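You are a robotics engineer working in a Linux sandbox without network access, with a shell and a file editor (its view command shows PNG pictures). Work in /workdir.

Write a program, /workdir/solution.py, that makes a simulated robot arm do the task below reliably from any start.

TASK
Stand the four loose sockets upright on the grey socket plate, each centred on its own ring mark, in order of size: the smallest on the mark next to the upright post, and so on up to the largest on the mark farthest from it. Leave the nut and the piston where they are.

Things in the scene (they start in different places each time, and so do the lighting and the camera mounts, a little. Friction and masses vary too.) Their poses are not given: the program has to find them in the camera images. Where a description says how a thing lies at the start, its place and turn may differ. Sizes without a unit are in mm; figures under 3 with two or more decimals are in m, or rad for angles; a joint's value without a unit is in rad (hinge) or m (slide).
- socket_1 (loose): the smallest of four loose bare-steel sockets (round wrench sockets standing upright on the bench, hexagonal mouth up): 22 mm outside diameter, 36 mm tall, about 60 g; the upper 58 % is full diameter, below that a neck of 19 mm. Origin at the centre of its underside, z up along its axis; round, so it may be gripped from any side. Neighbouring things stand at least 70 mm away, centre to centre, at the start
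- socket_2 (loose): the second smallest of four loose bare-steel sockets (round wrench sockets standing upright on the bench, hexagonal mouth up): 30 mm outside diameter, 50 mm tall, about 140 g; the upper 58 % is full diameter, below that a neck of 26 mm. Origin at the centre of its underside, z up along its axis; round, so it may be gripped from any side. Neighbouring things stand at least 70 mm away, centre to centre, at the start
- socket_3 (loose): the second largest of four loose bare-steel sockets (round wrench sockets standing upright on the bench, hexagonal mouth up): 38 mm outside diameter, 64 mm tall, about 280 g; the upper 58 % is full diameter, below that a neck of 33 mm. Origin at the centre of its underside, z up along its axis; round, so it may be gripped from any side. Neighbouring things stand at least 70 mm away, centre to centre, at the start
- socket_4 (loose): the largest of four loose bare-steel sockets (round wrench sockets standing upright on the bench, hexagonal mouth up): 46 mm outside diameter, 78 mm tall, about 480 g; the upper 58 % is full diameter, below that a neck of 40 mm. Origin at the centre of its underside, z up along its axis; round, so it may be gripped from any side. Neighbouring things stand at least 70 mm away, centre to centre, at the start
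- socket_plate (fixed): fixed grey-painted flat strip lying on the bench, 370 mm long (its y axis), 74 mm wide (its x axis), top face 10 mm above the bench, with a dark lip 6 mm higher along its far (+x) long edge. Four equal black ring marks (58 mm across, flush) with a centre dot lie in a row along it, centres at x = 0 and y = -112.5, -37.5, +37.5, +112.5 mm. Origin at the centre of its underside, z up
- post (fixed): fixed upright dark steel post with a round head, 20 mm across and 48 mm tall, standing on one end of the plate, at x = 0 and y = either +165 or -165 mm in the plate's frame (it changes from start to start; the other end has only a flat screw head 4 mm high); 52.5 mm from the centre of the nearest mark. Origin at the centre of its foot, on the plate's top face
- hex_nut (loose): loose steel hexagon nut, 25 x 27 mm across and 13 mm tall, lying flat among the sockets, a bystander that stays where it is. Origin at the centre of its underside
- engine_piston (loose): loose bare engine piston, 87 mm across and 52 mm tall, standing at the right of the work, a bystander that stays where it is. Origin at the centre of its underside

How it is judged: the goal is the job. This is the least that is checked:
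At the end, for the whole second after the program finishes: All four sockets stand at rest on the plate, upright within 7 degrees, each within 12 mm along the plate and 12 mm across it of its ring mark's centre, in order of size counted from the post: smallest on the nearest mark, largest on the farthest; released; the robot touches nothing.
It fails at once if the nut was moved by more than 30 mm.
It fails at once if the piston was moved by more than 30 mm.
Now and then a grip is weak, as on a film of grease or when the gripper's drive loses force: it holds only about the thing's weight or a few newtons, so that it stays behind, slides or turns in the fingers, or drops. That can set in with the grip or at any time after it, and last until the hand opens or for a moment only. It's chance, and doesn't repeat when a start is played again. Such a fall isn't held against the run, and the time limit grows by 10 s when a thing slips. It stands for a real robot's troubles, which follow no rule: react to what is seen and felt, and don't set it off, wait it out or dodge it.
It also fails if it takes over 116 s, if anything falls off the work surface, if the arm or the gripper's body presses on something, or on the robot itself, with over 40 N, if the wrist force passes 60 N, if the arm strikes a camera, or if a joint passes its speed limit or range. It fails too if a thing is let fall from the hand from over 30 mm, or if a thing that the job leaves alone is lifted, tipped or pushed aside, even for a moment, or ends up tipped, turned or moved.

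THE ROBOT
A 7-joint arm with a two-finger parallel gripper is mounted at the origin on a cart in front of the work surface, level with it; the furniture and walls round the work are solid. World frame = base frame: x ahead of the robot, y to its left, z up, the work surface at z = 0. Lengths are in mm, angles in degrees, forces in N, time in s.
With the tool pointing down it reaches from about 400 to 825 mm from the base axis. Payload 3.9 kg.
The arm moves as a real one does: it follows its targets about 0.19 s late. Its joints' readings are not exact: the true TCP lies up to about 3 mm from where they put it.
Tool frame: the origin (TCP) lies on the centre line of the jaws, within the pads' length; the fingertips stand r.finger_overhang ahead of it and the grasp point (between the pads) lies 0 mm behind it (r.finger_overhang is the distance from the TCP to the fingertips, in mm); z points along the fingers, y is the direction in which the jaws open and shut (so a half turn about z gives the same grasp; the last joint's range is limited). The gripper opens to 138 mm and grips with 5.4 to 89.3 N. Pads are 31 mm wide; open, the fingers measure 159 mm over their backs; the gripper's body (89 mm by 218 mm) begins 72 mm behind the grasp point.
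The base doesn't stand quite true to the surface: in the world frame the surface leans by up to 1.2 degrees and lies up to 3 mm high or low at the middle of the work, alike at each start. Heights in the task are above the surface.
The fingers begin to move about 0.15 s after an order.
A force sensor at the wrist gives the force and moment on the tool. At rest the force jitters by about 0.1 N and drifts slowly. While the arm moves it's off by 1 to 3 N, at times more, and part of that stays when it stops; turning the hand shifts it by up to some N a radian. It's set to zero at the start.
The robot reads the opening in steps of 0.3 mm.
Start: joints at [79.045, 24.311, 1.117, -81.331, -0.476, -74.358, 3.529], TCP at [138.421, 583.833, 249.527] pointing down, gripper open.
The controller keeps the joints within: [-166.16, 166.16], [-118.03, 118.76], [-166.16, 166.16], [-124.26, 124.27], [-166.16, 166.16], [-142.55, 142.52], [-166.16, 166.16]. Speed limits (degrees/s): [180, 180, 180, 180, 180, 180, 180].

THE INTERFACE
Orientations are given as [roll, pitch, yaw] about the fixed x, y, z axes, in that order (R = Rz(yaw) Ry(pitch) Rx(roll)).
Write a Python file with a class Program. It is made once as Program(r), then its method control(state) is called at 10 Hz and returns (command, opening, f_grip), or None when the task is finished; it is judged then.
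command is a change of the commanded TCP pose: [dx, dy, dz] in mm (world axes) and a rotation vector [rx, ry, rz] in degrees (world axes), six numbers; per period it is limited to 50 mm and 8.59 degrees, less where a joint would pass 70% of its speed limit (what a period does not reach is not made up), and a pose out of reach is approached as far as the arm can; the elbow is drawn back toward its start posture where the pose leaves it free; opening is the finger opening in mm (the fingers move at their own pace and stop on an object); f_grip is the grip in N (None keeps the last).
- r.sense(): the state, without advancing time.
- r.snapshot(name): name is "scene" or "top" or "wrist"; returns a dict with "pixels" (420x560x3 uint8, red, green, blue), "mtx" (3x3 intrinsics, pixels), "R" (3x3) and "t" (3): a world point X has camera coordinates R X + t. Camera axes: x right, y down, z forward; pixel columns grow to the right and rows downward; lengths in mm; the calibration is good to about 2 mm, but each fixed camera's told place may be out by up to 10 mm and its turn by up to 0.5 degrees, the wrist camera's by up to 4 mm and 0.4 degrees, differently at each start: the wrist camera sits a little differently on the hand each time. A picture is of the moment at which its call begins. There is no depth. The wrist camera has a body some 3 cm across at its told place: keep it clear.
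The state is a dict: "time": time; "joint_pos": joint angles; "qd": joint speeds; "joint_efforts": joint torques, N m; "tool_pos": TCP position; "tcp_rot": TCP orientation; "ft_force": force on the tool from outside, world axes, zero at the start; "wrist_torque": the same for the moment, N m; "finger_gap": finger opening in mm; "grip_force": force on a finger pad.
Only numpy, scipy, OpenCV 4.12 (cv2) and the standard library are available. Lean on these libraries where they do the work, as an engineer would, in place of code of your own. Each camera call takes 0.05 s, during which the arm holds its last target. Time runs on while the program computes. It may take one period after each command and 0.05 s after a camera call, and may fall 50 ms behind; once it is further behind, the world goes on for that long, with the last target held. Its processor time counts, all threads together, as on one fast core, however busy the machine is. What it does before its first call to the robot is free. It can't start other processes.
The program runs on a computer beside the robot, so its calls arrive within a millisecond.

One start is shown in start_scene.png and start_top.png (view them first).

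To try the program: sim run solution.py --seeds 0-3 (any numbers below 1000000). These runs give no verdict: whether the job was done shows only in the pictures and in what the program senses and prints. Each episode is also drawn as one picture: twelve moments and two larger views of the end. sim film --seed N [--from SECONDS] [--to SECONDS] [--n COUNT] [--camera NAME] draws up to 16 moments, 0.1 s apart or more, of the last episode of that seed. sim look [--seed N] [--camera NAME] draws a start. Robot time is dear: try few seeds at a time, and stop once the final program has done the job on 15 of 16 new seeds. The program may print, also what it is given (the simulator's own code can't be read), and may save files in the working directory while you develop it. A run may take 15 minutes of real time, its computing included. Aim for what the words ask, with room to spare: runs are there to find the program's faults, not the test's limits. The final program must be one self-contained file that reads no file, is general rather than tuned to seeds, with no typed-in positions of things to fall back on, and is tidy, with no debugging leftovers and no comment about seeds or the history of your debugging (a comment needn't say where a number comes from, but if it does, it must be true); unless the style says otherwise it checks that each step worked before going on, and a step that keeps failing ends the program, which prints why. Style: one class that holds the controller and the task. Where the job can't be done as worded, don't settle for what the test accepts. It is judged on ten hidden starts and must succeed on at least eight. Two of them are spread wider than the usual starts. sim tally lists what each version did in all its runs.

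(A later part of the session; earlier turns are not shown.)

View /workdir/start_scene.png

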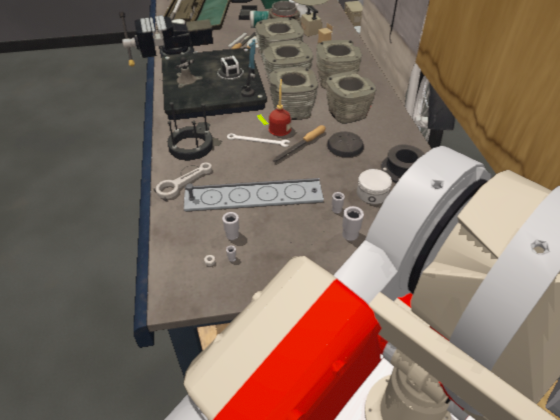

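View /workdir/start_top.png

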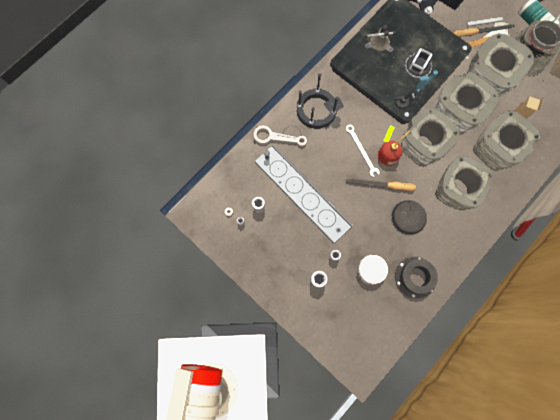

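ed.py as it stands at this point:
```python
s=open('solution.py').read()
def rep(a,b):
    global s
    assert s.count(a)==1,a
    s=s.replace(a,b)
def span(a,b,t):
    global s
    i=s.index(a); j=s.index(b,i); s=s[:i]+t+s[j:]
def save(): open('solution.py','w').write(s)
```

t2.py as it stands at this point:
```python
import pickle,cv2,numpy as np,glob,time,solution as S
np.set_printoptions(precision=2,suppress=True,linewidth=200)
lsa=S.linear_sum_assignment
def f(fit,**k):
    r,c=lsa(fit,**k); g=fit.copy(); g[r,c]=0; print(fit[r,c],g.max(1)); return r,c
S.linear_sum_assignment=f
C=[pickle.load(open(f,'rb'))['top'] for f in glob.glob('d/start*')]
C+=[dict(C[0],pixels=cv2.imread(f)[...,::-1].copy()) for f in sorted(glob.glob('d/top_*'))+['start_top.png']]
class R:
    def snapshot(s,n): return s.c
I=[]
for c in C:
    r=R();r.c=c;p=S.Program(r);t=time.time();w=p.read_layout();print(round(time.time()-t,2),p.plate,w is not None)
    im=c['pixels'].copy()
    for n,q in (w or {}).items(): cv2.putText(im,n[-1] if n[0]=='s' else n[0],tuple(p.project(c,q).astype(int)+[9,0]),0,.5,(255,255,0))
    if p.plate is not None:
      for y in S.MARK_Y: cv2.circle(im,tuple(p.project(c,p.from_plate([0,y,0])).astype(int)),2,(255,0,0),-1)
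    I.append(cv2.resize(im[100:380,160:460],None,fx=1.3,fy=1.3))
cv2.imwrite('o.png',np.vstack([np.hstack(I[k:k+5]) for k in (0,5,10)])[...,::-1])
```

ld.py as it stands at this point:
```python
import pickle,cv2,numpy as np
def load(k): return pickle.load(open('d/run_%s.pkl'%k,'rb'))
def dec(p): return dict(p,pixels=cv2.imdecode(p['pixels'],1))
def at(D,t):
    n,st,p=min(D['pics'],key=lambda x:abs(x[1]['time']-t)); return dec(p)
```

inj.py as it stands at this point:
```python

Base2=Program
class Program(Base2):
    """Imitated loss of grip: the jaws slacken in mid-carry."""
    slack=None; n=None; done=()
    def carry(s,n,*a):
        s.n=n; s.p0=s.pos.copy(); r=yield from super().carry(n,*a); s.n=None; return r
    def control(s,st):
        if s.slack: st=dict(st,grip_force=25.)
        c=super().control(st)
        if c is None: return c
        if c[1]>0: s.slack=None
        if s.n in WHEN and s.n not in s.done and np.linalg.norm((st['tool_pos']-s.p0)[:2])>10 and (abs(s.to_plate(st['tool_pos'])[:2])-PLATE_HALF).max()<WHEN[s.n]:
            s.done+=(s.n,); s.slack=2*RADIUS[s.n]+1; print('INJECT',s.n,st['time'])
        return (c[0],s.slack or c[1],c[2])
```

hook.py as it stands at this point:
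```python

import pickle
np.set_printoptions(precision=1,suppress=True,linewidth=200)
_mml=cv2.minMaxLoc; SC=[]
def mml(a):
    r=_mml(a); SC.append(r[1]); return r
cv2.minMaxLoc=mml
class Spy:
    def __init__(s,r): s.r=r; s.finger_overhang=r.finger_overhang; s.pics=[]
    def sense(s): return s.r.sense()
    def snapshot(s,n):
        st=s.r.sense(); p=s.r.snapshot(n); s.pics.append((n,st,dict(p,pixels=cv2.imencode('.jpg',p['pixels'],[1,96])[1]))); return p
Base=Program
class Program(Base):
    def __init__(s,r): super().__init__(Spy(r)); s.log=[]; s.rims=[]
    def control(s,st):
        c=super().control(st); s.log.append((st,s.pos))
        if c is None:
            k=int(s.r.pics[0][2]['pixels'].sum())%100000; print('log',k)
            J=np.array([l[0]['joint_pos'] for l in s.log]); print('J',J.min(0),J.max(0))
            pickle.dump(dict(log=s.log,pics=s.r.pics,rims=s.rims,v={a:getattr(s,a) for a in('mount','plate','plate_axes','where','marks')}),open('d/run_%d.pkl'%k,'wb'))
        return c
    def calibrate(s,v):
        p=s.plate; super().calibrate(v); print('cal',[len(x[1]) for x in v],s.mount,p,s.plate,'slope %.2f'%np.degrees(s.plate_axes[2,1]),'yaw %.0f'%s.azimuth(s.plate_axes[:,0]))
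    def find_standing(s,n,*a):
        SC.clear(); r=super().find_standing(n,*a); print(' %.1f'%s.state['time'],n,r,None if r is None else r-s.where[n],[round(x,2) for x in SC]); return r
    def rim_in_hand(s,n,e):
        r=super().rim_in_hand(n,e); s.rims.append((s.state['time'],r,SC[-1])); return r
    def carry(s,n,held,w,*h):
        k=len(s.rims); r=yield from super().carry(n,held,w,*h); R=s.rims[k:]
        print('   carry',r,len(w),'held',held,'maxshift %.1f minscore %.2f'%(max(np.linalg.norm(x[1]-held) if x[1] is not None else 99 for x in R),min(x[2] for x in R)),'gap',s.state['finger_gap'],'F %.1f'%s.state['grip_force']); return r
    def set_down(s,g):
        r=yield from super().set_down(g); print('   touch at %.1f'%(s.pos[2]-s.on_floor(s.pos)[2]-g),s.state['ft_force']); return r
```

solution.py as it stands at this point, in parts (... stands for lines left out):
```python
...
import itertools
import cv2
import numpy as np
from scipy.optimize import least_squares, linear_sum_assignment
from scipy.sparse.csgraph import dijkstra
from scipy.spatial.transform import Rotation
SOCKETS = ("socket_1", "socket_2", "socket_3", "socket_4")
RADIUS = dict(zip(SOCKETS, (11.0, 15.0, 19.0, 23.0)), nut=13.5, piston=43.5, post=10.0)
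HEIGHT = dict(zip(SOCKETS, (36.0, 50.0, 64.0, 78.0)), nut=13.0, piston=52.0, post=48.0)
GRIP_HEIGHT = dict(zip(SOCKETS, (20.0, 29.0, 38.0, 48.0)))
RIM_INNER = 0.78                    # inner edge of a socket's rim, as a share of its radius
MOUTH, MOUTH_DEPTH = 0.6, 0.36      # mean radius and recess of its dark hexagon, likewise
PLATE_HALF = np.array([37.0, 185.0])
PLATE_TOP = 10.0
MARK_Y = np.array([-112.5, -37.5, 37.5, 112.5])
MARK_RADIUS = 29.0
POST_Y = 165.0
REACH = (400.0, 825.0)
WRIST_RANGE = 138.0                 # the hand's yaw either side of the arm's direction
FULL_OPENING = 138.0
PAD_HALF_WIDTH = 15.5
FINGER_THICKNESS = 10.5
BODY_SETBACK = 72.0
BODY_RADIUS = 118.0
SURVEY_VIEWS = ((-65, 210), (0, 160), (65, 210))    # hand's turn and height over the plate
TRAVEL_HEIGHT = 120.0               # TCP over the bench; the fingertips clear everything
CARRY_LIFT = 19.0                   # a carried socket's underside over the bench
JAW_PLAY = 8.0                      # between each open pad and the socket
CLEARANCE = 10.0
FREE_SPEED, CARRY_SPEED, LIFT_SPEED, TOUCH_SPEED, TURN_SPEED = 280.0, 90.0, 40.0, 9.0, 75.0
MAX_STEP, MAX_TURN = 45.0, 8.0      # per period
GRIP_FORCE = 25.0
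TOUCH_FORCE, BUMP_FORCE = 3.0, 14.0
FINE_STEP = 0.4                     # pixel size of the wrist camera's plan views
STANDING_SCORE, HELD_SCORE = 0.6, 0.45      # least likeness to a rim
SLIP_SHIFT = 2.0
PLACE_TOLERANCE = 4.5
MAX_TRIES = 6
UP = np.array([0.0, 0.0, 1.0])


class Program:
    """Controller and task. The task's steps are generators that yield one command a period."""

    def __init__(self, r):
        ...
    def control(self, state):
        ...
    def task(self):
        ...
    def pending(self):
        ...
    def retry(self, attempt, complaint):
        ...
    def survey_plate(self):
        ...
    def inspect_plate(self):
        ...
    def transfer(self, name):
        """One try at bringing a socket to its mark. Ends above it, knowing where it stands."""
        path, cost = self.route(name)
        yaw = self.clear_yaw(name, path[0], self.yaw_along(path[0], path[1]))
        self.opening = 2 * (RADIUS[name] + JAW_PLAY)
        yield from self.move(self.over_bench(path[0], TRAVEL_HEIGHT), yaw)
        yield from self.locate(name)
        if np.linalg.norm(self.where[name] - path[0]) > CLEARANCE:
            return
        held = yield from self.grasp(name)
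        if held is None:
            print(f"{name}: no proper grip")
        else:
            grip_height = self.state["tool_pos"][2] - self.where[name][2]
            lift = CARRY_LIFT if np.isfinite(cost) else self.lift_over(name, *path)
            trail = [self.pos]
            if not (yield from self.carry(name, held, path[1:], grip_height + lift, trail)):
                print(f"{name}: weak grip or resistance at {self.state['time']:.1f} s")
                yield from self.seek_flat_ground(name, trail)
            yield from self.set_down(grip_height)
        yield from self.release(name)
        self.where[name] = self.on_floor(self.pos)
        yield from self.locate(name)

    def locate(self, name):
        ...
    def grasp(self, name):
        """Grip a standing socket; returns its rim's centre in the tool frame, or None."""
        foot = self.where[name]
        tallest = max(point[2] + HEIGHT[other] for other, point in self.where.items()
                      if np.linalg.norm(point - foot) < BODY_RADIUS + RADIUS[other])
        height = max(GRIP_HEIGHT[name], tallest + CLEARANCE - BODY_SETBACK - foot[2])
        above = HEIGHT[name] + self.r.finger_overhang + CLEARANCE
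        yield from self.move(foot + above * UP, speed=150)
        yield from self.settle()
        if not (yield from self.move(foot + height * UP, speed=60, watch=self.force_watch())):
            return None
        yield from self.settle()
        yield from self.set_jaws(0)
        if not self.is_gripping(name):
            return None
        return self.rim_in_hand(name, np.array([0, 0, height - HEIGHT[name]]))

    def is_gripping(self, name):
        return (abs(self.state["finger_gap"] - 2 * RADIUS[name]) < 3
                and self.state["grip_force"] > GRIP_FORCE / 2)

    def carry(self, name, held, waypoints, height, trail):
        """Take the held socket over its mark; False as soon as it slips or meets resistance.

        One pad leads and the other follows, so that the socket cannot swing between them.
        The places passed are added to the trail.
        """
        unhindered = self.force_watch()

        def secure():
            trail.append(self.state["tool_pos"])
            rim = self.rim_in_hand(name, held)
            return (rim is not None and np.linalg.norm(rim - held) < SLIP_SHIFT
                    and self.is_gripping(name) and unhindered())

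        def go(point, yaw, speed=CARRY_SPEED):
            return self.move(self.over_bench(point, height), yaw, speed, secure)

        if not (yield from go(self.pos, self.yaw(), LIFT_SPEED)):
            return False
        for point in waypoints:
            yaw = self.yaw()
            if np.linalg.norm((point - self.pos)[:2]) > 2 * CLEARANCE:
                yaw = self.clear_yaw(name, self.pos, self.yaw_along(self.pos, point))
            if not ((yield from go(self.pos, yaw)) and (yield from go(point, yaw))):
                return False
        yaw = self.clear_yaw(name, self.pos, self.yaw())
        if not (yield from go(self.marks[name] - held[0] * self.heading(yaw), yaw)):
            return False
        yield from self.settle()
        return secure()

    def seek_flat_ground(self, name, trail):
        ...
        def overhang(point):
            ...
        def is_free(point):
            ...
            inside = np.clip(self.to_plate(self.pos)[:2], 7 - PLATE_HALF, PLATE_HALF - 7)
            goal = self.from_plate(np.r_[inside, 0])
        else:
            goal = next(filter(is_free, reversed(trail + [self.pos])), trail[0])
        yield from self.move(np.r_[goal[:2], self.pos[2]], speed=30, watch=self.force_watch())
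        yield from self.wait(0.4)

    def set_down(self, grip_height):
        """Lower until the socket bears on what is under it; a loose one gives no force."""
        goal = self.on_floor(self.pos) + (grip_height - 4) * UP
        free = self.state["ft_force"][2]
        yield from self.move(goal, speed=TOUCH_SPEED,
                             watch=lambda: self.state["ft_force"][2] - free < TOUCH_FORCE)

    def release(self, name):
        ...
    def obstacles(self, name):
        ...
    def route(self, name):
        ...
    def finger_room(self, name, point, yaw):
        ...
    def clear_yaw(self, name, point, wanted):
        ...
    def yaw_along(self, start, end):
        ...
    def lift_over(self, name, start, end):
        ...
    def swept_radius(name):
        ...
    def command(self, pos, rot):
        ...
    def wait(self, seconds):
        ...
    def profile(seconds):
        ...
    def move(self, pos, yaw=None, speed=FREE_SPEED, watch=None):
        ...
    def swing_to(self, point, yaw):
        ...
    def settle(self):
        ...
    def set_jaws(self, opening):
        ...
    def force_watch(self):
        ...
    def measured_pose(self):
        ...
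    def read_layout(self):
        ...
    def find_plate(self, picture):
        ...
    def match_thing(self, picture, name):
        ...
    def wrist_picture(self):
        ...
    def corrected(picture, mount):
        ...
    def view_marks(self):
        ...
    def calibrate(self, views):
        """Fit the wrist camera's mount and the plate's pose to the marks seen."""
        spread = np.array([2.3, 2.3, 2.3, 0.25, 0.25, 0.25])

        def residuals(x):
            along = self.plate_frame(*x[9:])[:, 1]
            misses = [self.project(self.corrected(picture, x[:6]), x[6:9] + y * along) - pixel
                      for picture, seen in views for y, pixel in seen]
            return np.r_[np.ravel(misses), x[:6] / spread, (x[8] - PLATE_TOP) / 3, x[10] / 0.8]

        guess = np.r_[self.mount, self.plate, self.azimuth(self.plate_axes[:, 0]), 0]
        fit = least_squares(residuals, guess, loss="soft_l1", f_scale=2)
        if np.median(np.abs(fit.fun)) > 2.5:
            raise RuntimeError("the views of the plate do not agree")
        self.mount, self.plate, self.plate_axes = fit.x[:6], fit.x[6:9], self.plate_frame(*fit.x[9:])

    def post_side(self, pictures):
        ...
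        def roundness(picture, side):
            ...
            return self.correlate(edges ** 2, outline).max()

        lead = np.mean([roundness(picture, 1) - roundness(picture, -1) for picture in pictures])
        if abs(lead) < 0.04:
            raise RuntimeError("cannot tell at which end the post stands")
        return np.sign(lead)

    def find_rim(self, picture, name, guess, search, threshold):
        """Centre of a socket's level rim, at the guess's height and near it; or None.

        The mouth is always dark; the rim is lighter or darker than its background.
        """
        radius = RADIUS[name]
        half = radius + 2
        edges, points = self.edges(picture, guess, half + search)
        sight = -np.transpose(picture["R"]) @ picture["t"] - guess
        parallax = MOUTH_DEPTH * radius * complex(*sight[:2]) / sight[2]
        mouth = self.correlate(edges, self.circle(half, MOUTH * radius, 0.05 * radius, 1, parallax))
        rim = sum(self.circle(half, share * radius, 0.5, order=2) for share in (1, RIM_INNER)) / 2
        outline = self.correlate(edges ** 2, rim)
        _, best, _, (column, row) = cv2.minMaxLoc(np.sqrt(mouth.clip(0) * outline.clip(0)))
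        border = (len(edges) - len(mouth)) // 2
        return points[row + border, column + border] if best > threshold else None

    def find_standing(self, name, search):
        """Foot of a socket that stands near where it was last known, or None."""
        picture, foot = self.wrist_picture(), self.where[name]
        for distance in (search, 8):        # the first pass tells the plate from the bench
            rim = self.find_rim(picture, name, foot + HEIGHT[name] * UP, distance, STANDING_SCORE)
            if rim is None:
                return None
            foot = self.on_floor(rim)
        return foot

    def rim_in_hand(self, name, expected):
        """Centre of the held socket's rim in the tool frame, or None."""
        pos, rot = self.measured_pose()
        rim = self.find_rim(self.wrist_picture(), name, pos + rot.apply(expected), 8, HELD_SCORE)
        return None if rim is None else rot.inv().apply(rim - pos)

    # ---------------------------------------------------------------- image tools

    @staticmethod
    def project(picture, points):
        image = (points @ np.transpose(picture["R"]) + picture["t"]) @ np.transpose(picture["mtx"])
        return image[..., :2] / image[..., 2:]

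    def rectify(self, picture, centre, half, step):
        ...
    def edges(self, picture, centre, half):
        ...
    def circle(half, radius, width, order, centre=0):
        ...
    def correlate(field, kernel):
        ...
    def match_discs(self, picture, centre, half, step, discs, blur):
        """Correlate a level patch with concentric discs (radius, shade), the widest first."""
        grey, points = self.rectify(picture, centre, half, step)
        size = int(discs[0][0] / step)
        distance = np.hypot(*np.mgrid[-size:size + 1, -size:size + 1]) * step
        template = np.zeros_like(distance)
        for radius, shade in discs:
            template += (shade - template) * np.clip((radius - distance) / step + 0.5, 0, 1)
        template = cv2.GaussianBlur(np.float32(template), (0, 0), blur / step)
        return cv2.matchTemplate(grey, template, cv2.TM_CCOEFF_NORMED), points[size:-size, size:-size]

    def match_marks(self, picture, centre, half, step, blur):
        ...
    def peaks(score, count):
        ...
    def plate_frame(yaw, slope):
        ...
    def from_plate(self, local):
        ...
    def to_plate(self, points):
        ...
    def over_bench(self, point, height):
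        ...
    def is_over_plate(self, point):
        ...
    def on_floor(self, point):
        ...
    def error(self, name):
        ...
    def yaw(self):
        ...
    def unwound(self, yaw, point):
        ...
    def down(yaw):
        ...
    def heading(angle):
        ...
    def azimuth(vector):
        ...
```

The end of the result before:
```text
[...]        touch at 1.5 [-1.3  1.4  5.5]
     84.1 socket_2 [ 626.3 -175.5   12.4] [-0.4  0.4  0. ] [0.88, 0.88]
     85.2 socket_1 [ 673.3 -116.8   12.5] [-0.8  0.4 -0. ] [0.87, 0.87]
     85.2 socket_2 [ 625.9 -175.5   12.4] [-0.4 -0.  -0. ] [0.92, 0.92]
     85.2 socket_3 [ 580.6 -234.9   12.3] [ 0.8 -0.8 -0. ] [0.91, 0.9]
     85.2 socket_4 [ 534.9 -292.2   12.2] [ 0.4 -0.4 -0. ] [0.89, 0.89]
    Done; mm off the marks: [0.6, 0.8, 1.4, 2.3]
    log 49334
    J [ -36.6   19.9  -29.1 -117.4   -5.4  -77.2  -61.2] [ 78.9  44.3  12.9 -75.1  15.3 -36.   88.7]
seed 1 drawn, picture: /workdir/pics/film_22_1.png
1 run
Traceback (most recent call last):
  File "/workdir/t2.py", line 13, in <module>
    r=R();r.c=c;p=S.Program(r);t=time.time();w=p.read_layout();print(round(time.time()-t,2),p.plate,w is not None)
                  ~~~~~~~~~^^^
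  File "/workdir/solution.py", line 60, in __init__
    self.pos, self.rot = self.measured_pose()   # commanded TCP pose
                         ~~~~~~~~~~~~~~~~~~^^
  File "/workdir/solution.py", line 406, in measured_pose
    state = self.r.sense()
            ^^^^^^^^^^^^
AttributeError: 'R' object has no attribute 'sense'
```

```bash
cd /workdir; python3 - <<'E'
from ed import *
rep("        self.mount, self.plate, self.plate_axes = fit.x[:6], fit.x[6:9], self.plate_frame(*fit.x[9:])","        self.mount, self.plate = fit.x[:6], fit.x[6:9]\n        self.plate_axes = self.plate_frame(*fit.x[9:])")
rep("        return cv2.matchTemplate(grey, template, cv2.TM_CCOEFF_NORMED), points","        score = cv2.matchTemplate(grey, template, cv2.TM_CCOEFF_NORMED)\n        return score, points")
save()
E
sed -i 's/^class R:/class R:\n    def sense(s): return dict(tool_pos=[0,0,0],tcp_rot=[0,0,0])/' t2.py; python3 t2.py | grep -c True && sim run solution.py --seeds 100-107
```

```text
15
seed 100: ran (76.23 s, 0.53 s of it while the program computed)
  peaks (forces smoothed over 0.04 s; joint_speed as a share of its limit): {'wrist_N': 6.4, 'joint_speed': 0.41}
  printed:
    Done; mm off the marks: [1.7, 0.8, 1.0, 2.1]
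seed 101: ran (86.13 s, 0.88 s of it while the program computed)
  peaks (forces smoothed over 0.04 s; joint_speed as a share of its limit): {'wrist_N': 8.96, 'joint_speed': 0.41}
  printed:
    socket_1: weak grip or resistance at 30.9 s
    Done; mm off the marks: [2.6, 1.4, 1.7, 1.3]
seed 102: ran (78.76 s, 0.46 s of it while the program computed)
  peaks (forces smoothed over 0.04 s; joint_speed as a share of its limit): {'wrist_N': 6.4, 'joint_speed': 0.46}
  printed:
    Done; mm off the marks: [1.7, 1.8, 1.2, 2.0]
seed 103: ran (82.29 s, 0.64 s of it while the program computed)
  peaks (forces smoothed over 0.04 s; joint_speed as a share of its limit): {'wrist_N': 9.41, 'joint_speed': 0.41}
  printed:
    Done; mm off the marks: [2.3, 1.4, 0.4, 1.4]
seed 104: ran (90.89 s, 0.99 s of it while the program computed)
  peaks (forces smoothed over 0.04 s; joint_speed as a share of its limit): {'wrist_N': 8.04, 'joint_speed': 0.41}
  printed:
    Done; mm off the marks: [0.8, 1.6, 1.3, 0.6]
seed 105: ran (87.94 s, 0.54 s of it while the program computed)
  peaks (forces smoothed over 0.04 s; joint_speed as a share of its limit): {'wrist_N': 8.95, 'joint_speed': 0.42}
  printed:
    socket_1: weak grip or resistance at 30.7 s
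    Done; mm off the marks: [0.8, 1.1, 1.8, 0.6]
seed 106: ran (100.45 s, 0.55 s of it while the program computed)
  peaks (forces smoothed over 0.04 s; joint_speed as a share of its limit): {'wrist_N': 9.45, 'joint_speed': 0.41}
  printed:
    socket_2: weak grip or resistance at 17.3 s
    socket_3: weak grip or resistance at 56.2 s
    Done; mm off the marks: [1.6, 1.0, 1.3, 1.7]
seed 107: ran (60.37 s, 1.07 s of it while the program computed)
  peaks (forces smoothed over 0.04 s; joint_speed as a share of its limit): {'wrist_N': 14.56, 'joint_speed': 0.4}
  printed:
    socket_1: weak grip or resistance at 15.1 s
    socket_1: weak grip or resistance at 22.5 s
    socket_1: weak grip or resistance at 30.7 s
    socket_1: weak grip or resistance at 38.5 s
    socket_1: weak grip or resistance at 45.9 s
    socket_1: weak grip or resistance at 53.9 s
    Stopped at 59.0 s: socket_1 is not on its mark after 6 tries
seed 100 drawn, picture: /workdir/pics/film_30_100.png
seed 101 drawn, picture: /workdir/pics/film_30_101.png
seed 102 drawn, picture: /workdir/pics/film_30_102.png
seed 103 drawn, picture: /workdir/pics/film_30_103.png
seed 104 drawn, picture: /workdir/pics/film_30_104.png
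seed 105 drawn, picture: /workdir/pics/film_30_105.png
seed 106 drawn, picture: /workdir/pics/film_30_106.png
seed 107 drawn, picture: /workdir/pics/film_30_107.png
8 run
```

```bash
cd /workdir; rm d/run_*; cat solution.py hook.py > dev.py; sed -i 's/^MAX_TRIES = 6/MAX_TRIES = 2/' dev.py; sim run dev.py --seeds 107; python3 -c "
from ld import *
import glob
np.set_printoptions(precision=1,suppress=True)
D=load(glob.glob('d/run_*')[0][6:-4])
print(D['v']['where'])
for st,p in D['log']:
  if 12.5<st['time']<17: print('%.2f'%st['time'],p,st['tool_pos'],st['ft_force'],round(st['grip_force'],1),st['finger_gap'])
print(*D['rims'][:24],sep='\n')
P=D['pics'];k=len([r for r in D['rims'] if r[0]<17])
I=[dec(P[i][2])['pixels'] for i in (0,4,5)]+[cv2.resize(dec(P[i][2])['pixels'][210:350,200:387],(560,420)) for i in (5,3+k,4+k)]
cv2.imwrite('o.png',np.vstack([np.hstack(I[k:k+3]) for k in (0,3)])[...,::-1])
"
```

View /workdir/o.png

```text
seed 107: ran (29.77 s, 0.57 s of it while the program computed)
  peaks (forces smoothed over 0.04 s; joint_speed as a share of its limit): {'wrist_N': 8.27, 'joint_speed': 0.4}
  printed:
    cal [4, 4, 4] [ 0.5 -0.8 -0.7  0.1  0.   0. ] [ 565. -371.   10.] [ 568.3 -363.8   10.7] slope 0.19 yaw -44
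     11.6 socket_1 [ 404.8 -343.5    0.4] [-0.   0.8  0. ] [0.88, 0.88]
       carry False 1 held [ -1.8   1.9 -16. ] maxshift 2.8 minscore 0.67 gap 21.44 F 25.0
    socket_1: weak grip or resistance at 15.1 s
       touch at 0.0 [1.1 0.4 9.4]
     18.8 socket_1 [ 403.9 -342.7    0.4] [ 0.4 -0.   0. ] [0.89, 0.88]
     19.2 socket_1 [ 403.9 -342.7    0.4] [-0. -0. -0.] [0.89, 0.89]
       carry False 1 held [ -1.3   1.8 -16. ] maxshift 2.5 minscore 0.67 gap 21.44 F 25.0
    socket_1: weak grip or resistance at 23.2 s
       touch at -0.0 [0.6 0.4 6.5]
     28.3 socket_1 [ 403.6 -342.7    0.4] [ 0.4 -0.   0. ] [0.88, 0.88]
    Stopped at 28.3 s: socket_1 is not on its mark after 2 tries
    log 90534
    J [ -43.2   22.9  -30.1 -107.8   -8.1  -77.7  -79.2] [ 78.9  37.7  15.7 -67.   15.7 -40.1  79. ]
seed 107 drawn, picture: /workdir/pics/film_31_107.png
1 run
{'socket_1': array([ 403.6, -342.7,    0.4]), 'socket_2': array([ 406.3, -251.3,    0.6]), 'socket_3': array([491.8,  48.7,   1.5]), 'socket_4': array([ 515.8, -224.3,    0.9]), 'nut': array([ 331.3, -357.8,    0.2]), 'piston': array([ 353.8, -518.3,   -0.1]), 'post': array([ 453. , -481.8,   10.2])}
12.57 [ 404.8 -343.5   57.4] [ 404.6 -343.5   60.6] [ 0.2 -0.3 -1. ] 0.0 38.080000000000005
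12.68 [ 404.8 -343.5   57.4] [ 404.7 -343.5   58.5] [ 0.3  0.2 -0.3] 0.0 38.080000000000005
12.78 [ 404.8 -343.5   56.5] [ 404.7 -343.5   57.7] [ 0.5  0.1 -0. ] 0.0 38.080000000000005
12.88 [ 404.8 -343.5   53.9] [ 404.4 -343.3   57.3] [ 0.5 -0.1  0.3] 0.0 38.080000000000005
12.97 [ 404.8 -343.5   49.5] [ 404.3 -343.3   56.6] [0.4 0.1 0.1] 0.0 38.080000000000005
13.07 [ 404.8 -343.5   44.2] [ 404.6 -343.5   55.1] [-0.   0.4  0.6] 0.0 38.080000000000005
13.18 [ 404.8 -343.5   38.9] [ 405.4 -344.1   52.3] [0.3 0.6 0.6] 0.0 38.080000000000005
13.28 [ 404.8 -343.5   33.6] [ 405.7 -344.3   47.7] [0.5 0.5 0.6] 0.0 38.080000000000005
13.38 [ 404.8 -343.5   28.3] [ 405.2 -343.9   42.6] [0.  0.1 0.4] 0.0 38.080000000000005
13.47 [ 404.8 -343.5   23.9] [ 405.  -343.8   37.4] [-0.5  0.3  1.5] 0.0 38.080000000000005
13.57 [ 404.8 -343.5   21.3] [ 404.8 -343.7   32.2] [-0.6  0.4  0.3] 0.0 38.080000000000005
13.68 [ 404.8 -343.5   20.4] [ 404.7 -343.6   27.4] [ 0.5 -0.4 -0.1] 0.0 38.080000000000005
13.78 [ 404.8 -343.5   20.4] [ 404.6 -343.5   23.8] [ 0.7 -0.1  0. ] 0.0 38.080000000000005
13.88 [ 404.8 -343.5   20.4] [ 404.6 -343.5   21.6] [ 0.8  0.1 -0. ] 0.0 38.080000000000005
13.97 [ 404.8 -343.5   20.4] [ 404.6 -343.5   20.8] [ 0.7  0.  -0.1] 0.0 38.080000000000005
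14.07 [ 404.8 -343.5   20.4] [ 404.5 -343.4   20.4] [ 0.8 -0.1 -0.1] 0.0 38.080000000000005
14.18 [ 404.8 -343.5   20.4] [ 404.3 -343.2   20.2] [0.6 0.2 0.3] 0.0 38.080000000000005
14.28 [ 404.8 -343.5   20.4] [ 404.  -343.1   20. ] [0.5 0.3 0.3] 0.0 32.0
14.38 [ 404.8 -343.5   20.4] [ 403.9 -343.    19.9] [ 0.3 -0.   0.8] 25.0 21.44
14.47 [ 404.8 -343.5   21. ] [ 403.9 -343.    19.9] [0.5 0.2 2. ] 25.0 21.44
14.62 [ 404.8 -343.5   22.9] [ 403.9 -343.    19.9] [0.6 0.2 3.1] 25.0 21.44
14.78 [ 404.8 -343.5   25.9] [ 403.9 -343.    19.9] [ 0.8 -0.3  1.7] 25.0 21.44
14.93 [ 402.8 -342.    20.5] [ 402.7 -342.1   20. ] [ 0.2  0.6 -0.9] 25.0 21.44
15.07 [ 402.8 -342.    20.5] [ 403.1 -342.3   21. ] [ 0.6  0.4 -0.2] 25.0 21.44
15.18 [ 402.8 -342.    20.5] [ 402.8 -342.2   21. ] [ 0.1  0.4 -0.5] 25.0 21.44
15.28 [ 402.8 -342.    20.5] [ 404.1 -343.2   21. ] [ 0.9  0.4 -0.3] 25.0 21.44
15.38 [ 402.8 -342.    20.5] [ 404.9 -343.8   21.1] [ 0.2  0.  -0.6] 25.0 21.44
15.47 [ 402.8 -342.    20.3] [ 405.  -343.9   21.1] [0.4 0.2 0. ] 25.0 21.44
15.57 [ 402.8 -342.    19.9] [ 403.8 -342.9   20.6] [ 0.2 -0.1 -0.3] 25.0 21.44
15.68 [ 402.8 -342.    19.3] [ 403.1 -342.5   20.4] [ 0.7  0.1 -0.7] 25.0 21.44
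15.78 [ 402.8 -342.    18.5] [ 403.  -342.4   20.3] [ 0.5  0.2 -0.5] 25.0 21.44
15.88 [ 402.8 -342.    17.8] [ 403.  -342.4   20.3] [ 0.7  0.2 -0.6] 25.0 21.44
15.97 [ 402.8 -342.    17. ] [ 403.1 -342.5   20.2] [ 0.5  0.2 -0.4] 25.0 21.44
16.07 [ 402.8 -342.    16.4] [ 403.3 -342.6   20.2] [ 0.4  0.  -0.3] 25.0 21.44
16.18 [ 403.5 -342.7   19.9] [ 403.5 -342.7   19.9] [0.7 0.6 3.8] 25.0 21.44
16.27 [ 403.5 -342.7   19.9] [ 403.4 -342.8   19.8] [1.1 0.4 9.4] 25.0 21.44
16.38 [ 403.5 -342.7   19.9] [ 403.4 -342.8   19.8] [1.  0.5 8.1] 25.0 21.44
16.48 [ 403.5 -342.7   19.9] [ 402.8 -342.3   19.1] [ 0.6  0.1 -0.1] 0.0 27.200000000000003
16.57 [ 403.5 -342.7   19.9] [ 400.5 -340.7   19.4] [0.9 0.5 0.8] 0.0 36.800000000000004
16.68 [ 403.5 -342.7   19.9] [ 400.2 -340.5   19.1] [ 0.2 -0.1  0.5] 0.0 37.760000000000005
16.77 [ 403.5 -342.7   20.2] [ 400.7 -340.8   18.8] [ 0.2  0.2 -0.2] 0.0 38.080000000000005
16.88 [ 403.5 -342.7   21.2] [ 401.3 -341.3   19.1] [ 0.8  0.1 -0.1] 0.0 38.080000000000005
16.98 [ 403.5 -342.7   22.9] [ 402.4 -342.1   19.6] [0.5 0.3 0.1] 0.0 38.080000000000005
(14.475, array([ -1.8,   1.9, -16. ]), 0.669489860534668)
(14.625, array([ -1.6,   1.8, -16. ]), 0.6739948391914368)
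(14.775, array([ -1.6,   1.8, -16. ]), 0.6844147443771362)
(14.925, array([ -1.8,  -1. , -16. ]), 0.6825255155563354)
(22.0417, array([ -1.3,   1.8, -16. ]), 0.6794902682304382)
(22.1917, array([ -1.6,   1.8, -16. ]), 0.675851047039032)
(22.3417, array([ -1.6,   1.8, -16. ]), 0.6654951572418213)
(22.4917, array([ -1.6,   1.8, -16. ]), 0.6699556708335876)
(22.6417, array([ -1.6,   1.8, -16. ]), 0.6829310655593872)
(22.7917, array([ -2.1,   1.9, -16. ]), 0.6768117547035217)
(22.9417, array([ -1.6,   1.8, -16. ]), 0.6875510215759277)
(23.0917, array([ -1.5,  -0.7, -16. ]), 0.6771081686019897)
```

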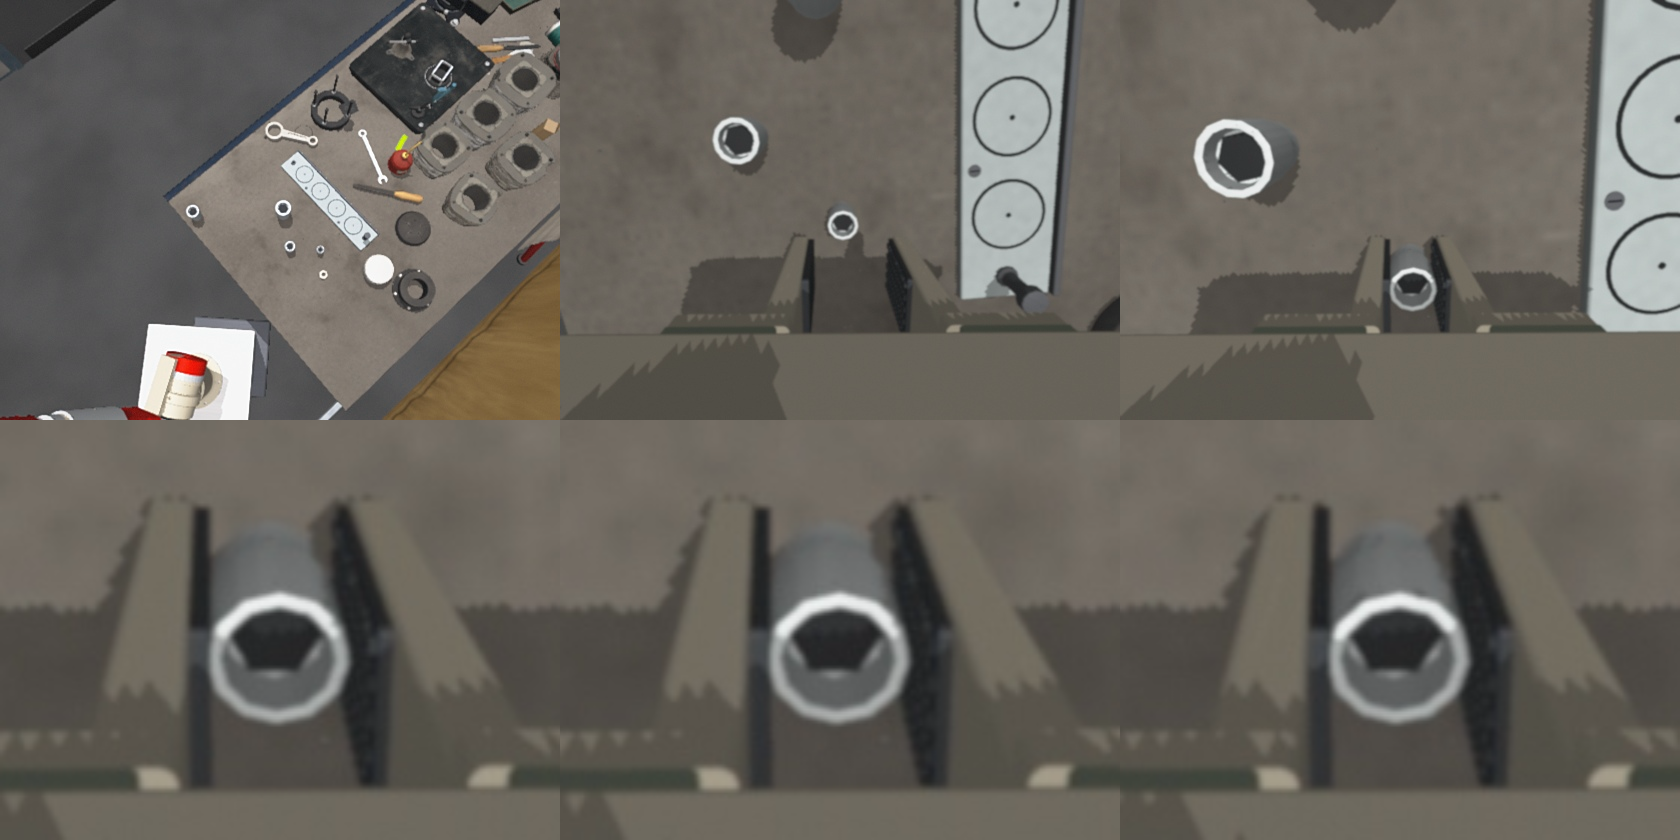

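```bash
cd /workdir; python3 - <<'E'
from ed import *
span('    def rim_in_hand','    # ---------------------------------------------------------------- image tools','''    def edges_in_hand(self, top, half):
        """Squared edges in the plane that lies a given distance behind the TCP, in tool axes."""
        pos, rot = self.measured_pose()
        picture = self.wrist_picture()
        picture.update(R=picture["R"] @ rot.as_matrix(), t=picture["R"] @ pos + picture["t"])
        return self.edges(picture, -top * UP, half)[0] ** 2

    def slip_watch(self, name, top):
        """A test that the held socket's mouth is still seen where it is now."""
        mouth = self.edges_in_hand(top, RADIUS[name])
        span = np.linspace(-1, 1, len(mouth))
        mouth *= np.hypot(span, span[:, None]) < 0.95
        mouth /= np.sum(np.abs(mouth) ** 2)

        def unmoved():
            score = self.correlate(self.edges_in_hand(top, RADIUS[name] + 8), mouth)
            _, best, _, place = cv2.minMaxLoc(score)
            shift = FINE_STEP * np.linalg.norm(np.subtract(place, len(score) // 2))
            return best > HELD_SCORE and shift < SLIP_SHIFT

        return unmoved

''')
rep("""        held = yield from self.grasp(name)
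        if held is None:
""","""        if not (yield from self.grasp(name)):
""")
rep("self.carry(name, held, path[1:], grip_height + lift, trail)","self.carry(name, path[1:], grip_height, lift, trail)")
rep("returns its rim's centre in the tool frame, or None.","returns whether the jaws hold it.")
rep("""watch=self.force_watch())):
            return None""","""watch=self.force_watch())):
            return False""")
span("        if not self.is_gripping(name):","\n    def is_gripping","        return self.is_gripping(name)\n")
rep("name, held, waypoints, height, trail","name, waypoints, grip_height, lift, trail")
rep("        unhindered = self.force_watch()\n","        unhindered = self.force_watch()\n        unmoved = self.slip_watch(name, HEIGHT[name] - grip_height)\n")
span("            rim = self.rim_in_hand","\n        def go(","            return self.is_gripping(name) and unhindered() and unmoved()\n")
rep("self.over_bench(point, height), yaw","self.over_bench(point, grip_height + lift), yaw")
rep("""        yaw = self.clear_yaw(name, self.pos, self.yaw())
        if not (yield from go(self.marks[name] - held[0] * self.heading(yaw), yaw)):""","""        if not (yield from go(self.pos, self.clear_yaw(name, self.pos, self.yaw()))):""")
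rep("guess, search, threshold","guess, search")
rep("best > threshold","best > RIM_SCORE")
rep("distance, STANDING_SCORE)","distance)")
rep("STANDING_SCORE, HELD_SCORE = 0.6, 0.45      # least likeness to a rim","RIM_SCORE = 0.6                     # least likeness of a standing socket to the rim's model\nHELD_SCORE = 0.3                    # least likeness of a held socket to its picture when gripped")
rep("SLIP_SHIFT = 2.0","SLIP_SHIFT = 1.8")
save()
h=open('hook.py').read()
i=h.index("    def rim_in_hand");j=h.index("    def set_down")
h=h[:i]+'''    def carry(s,n,*a):
        SC.clear();LC.clear(); r=yield from super().carry(n,*a)
        if SC: print('   carry',r,'maxshift %.1f minscore %.2f'%(.4*np.linalg.norm(np.array(LC)-20,axis=1).max(),min(SC)),'gap',s.state['finger_gap'],'F %.1f'%s.state['grip_force'])
        return r
'''+h[j:]
h=h.replace("SC=[]","SC=[]; LC=[]").replace("SC.append(r[1]);","SC.append(r[1]); LC.append(r[3]);")
open('hook.py','w').write(h)
E
(cat solution.py hook.py inj.py; echo "WHEN=dict(socket_1=12,socket_3=22)") > dev.py; sim run dev.py --seeds 107 | tee l.txt; cat solution.py hook.py > dev.py; grep -q Traceback l.txt || sim run dev.py --seeds 2
```

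```text
seed 107: ran (95.18 s, 0.43 s of it while the program computed)
  peaks (forces smoothed over 0.04 s; joint_speed as a share of its limit): {'wrist_N': 7.02, 'joint_speed': 0.4}
  printed:
    cal [4, 4, 4] [ 0.5 -0.8 -0.7  0.1  0.   0. ] [ 565. -371.   10.] [ 568.3 -363.8   10.7] slope 0.19 yaw -44
     11.6 socket_1 [ 404.8 -343.5    0.4] [-0.   0.8  0. ] [0.88, 0.88]
    INJECT socket_1 17.6333
       carry False maxshift 4.4 minscore 0.78 gap 23.040000000000003 F 25.0
    socket_1: weak grip or resistance at 18.1 s
       touch at -4.0 [0.5 0.1 0.6]
     22.8 socket_1 [ 475.8 -427.2   10.4] [ 0.8 -0.   0. ] [0.82, 0.81]
     23.5 socket_1 [ 475.8 -427.2   10.4] [-0. -0.  0.] [0.82, 0.81]
       carry True maxshift 0.0 minscore 0.92 gap 21.44 F 25.0
       touch at -0.1 [0.7 0.9 7.1]
     32.6 socket_1 [ 490.4 -444.7   10.4] [ 0.4 -0.   0. ] [0.8, 0.81]
     34.0 socket_4 [ 516.2 -223.5    0.9] [0.4 0.8 0. ] [0.91, 0.91]
       carry True maxshift 0.0 minscore 0.90 gap 45.44 F 25.0
       touch at -0.0 [1.  0.9 2.3]
     45.0 socket_4 [ 648.  -283.5   11.1] [0.8 0.  0. ] [0.88, 0.88]
     46.8 socket_2 [ 406.7 -250.9    0.6] [0.4 0.4 0. ] [0.9, 0.9]
       carry True maxshift 0.0 minscore 0.94 gap 29.44 F 25.0
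       touch at -0.3 [0.5 0.5 2.3]
     58.8 socket_2 [ 542.5 -390.7   10.6] [0.4 0.  0. ] [0.86, 0.85]
     61.6 socket_3 [492.6  50.7   1.5] [0.8 2.  0. ] [0.92, 0.92]
    INJECT socket_3 71.8333
       carry False maxshift 2.4 minscore 0.65 gap 39.040000000000006 F 25.0
    socket_3: weak grip or resistance at 72.3 s
       touch at -4.0 [ 0.3  0.1 -0. ]
     78.6 socket_3 [ 577.5 -274.8    1. ] [3.6 0.4 0. ] [0.93, 0.92]
     80.1 socket_3 [ 577.5 -275.6    1. ] [ 0.  -0.8 -0. ] [0.91, 0.91]
       carry True maxshift 0.0 minscore 0.87 gap 37.44 F 25.0
       touch at -0.2 [0.8 0.6 5.7]
     91.8 socket_3 [ 596.6 -338.3   10.9] [ 0.4 -0.4 -0. ] [0.89, 0.89]
     93.7 socket_1 [ 488.4 -446.7   10.3] [-2. -2. -0.] [0.79, 0.79]
     93.7 socket_2 [ 542.5 -391.5   10.6] [-0.  -0.8 -0. ] [0.88, 0.88]
     93.7 socket_3 [ 595.4 -339.1   10.8] [-1.2 -0.8 -0. ] [0.88, 0.89]
     93.7 socket_4 [ 646.4 -284.7   11.1] [-1.6 -1.2 -0. ] [0.89, 0.89]
    Done; mm off the marks: [2.8, 1.0, 2.3, 1.5]
    log 90534
    J [ -43.2   20.   -30.1 -114.1   -8.1  -77.7  -85.7] [ 78.9  44.1  15.7 -67.   15.7 -38.2  79. ]
seed 107 drawn, picture: /workdir/pics/film_32_107.png
1 run
seed 2: ran (81.38 s, 0.62 s of it while the program computed)
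  peaks (forces smoothed over 0.04 s; joint_speed as a share of its limit): {'wrist_N': 6.67, 'joint_speed': 0.49}
  printed:
    cal [4, 4, 4] [ 1.5  1.9 -0.3 -0.1  0.1  0. ] [ 566. -311.   10.] [ 559.1 -312.7   11.4] slope 0.22 yaw -62
     12.2 socket_4 [ 314.7 -299.3    0.6] [ 1.6 -1.6  0. ] [0.92, 0.92]
       carry True maxshift 0.0 minscore 0.82 gap 45.44 F 25.0
       touch at -0.2 [0.2 1.1 4. ]
     23.7 socket_4 [ 459.8 -365.7   10.9] [-0.8  0.  -0. ] [0.88, 0.88]
     25.6 socket_3 [ 527.6 -178.5    1.5] [ 0.  -0.8 -0. ] [0.86, 0.86]
       carry True maxshift 0.0 minscore 0.96 gap 37.44 F 25.0
       touch at -0.6 [ 0.1 -0.2  3.4]
     38.0 socket_3 [ 526.6 -329.9   11.2] [0.4 0.8 0. ] [0.85, 0.84]
     40.8 socket_1 [519.3  11.6   1.8] [-0.8 -1.2 -0. ] [0.81, 0.81]
       carry True maxshift 0.0 minscore 0.91 gap 21.120000000000005 F 25.0
       touch at -1.1 [0.1 0.5 6. ]
     55.0 socket_1 [ 658.7 -258.7   11.8] [0.4 0.8 0. ] [0.78, 0.78]
     56.7 socket_2 [ 419.  -236.7    1. ] [ 2.4 -2.   0. ] [0.88, 0.88]
       carry True maxshift 0.4 minscore 0.80 gap 29.44 F 25.0
       touch at -0.2 [-0.2  0.3  6.3]
     77.6 socket_2 [ 593.2 -294.9   11.5] [-0.4  0.8  0. ] [0.87, 0.86]
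     79.9 socket_1 [ 659.1 -259.9   11.8] [ 0.4 -1.2 -0. ] [0.86, 0.86]
     79.9 socket_2 [ 593.6 -296.1   11.5] [ 0.4 -1.2 -0. ] [0.84, 0.84]
     79.9 socket_3 [ 526.6 -330.3   11.2] [-0.  -0.4 -0. ] [0.83, 0.83]
     79.9 socket_4 [ 461.  -365.3   10.9] [1.2 0.4 0. ] [0.87, 0.86]
    Done; mm off the marks: [1.1, 1.9, 0.5, 1.2]
    log 96787
    J [ -48.2   13.3  -31.  -120.5   -6.3  -77.7 -105.8] [ 78.9  46.1  14.2 -69.8  17.1 -37.8 100.3]
seed 2 drawn, picture: /workdir/pics/film_33_2.png
1 run
```

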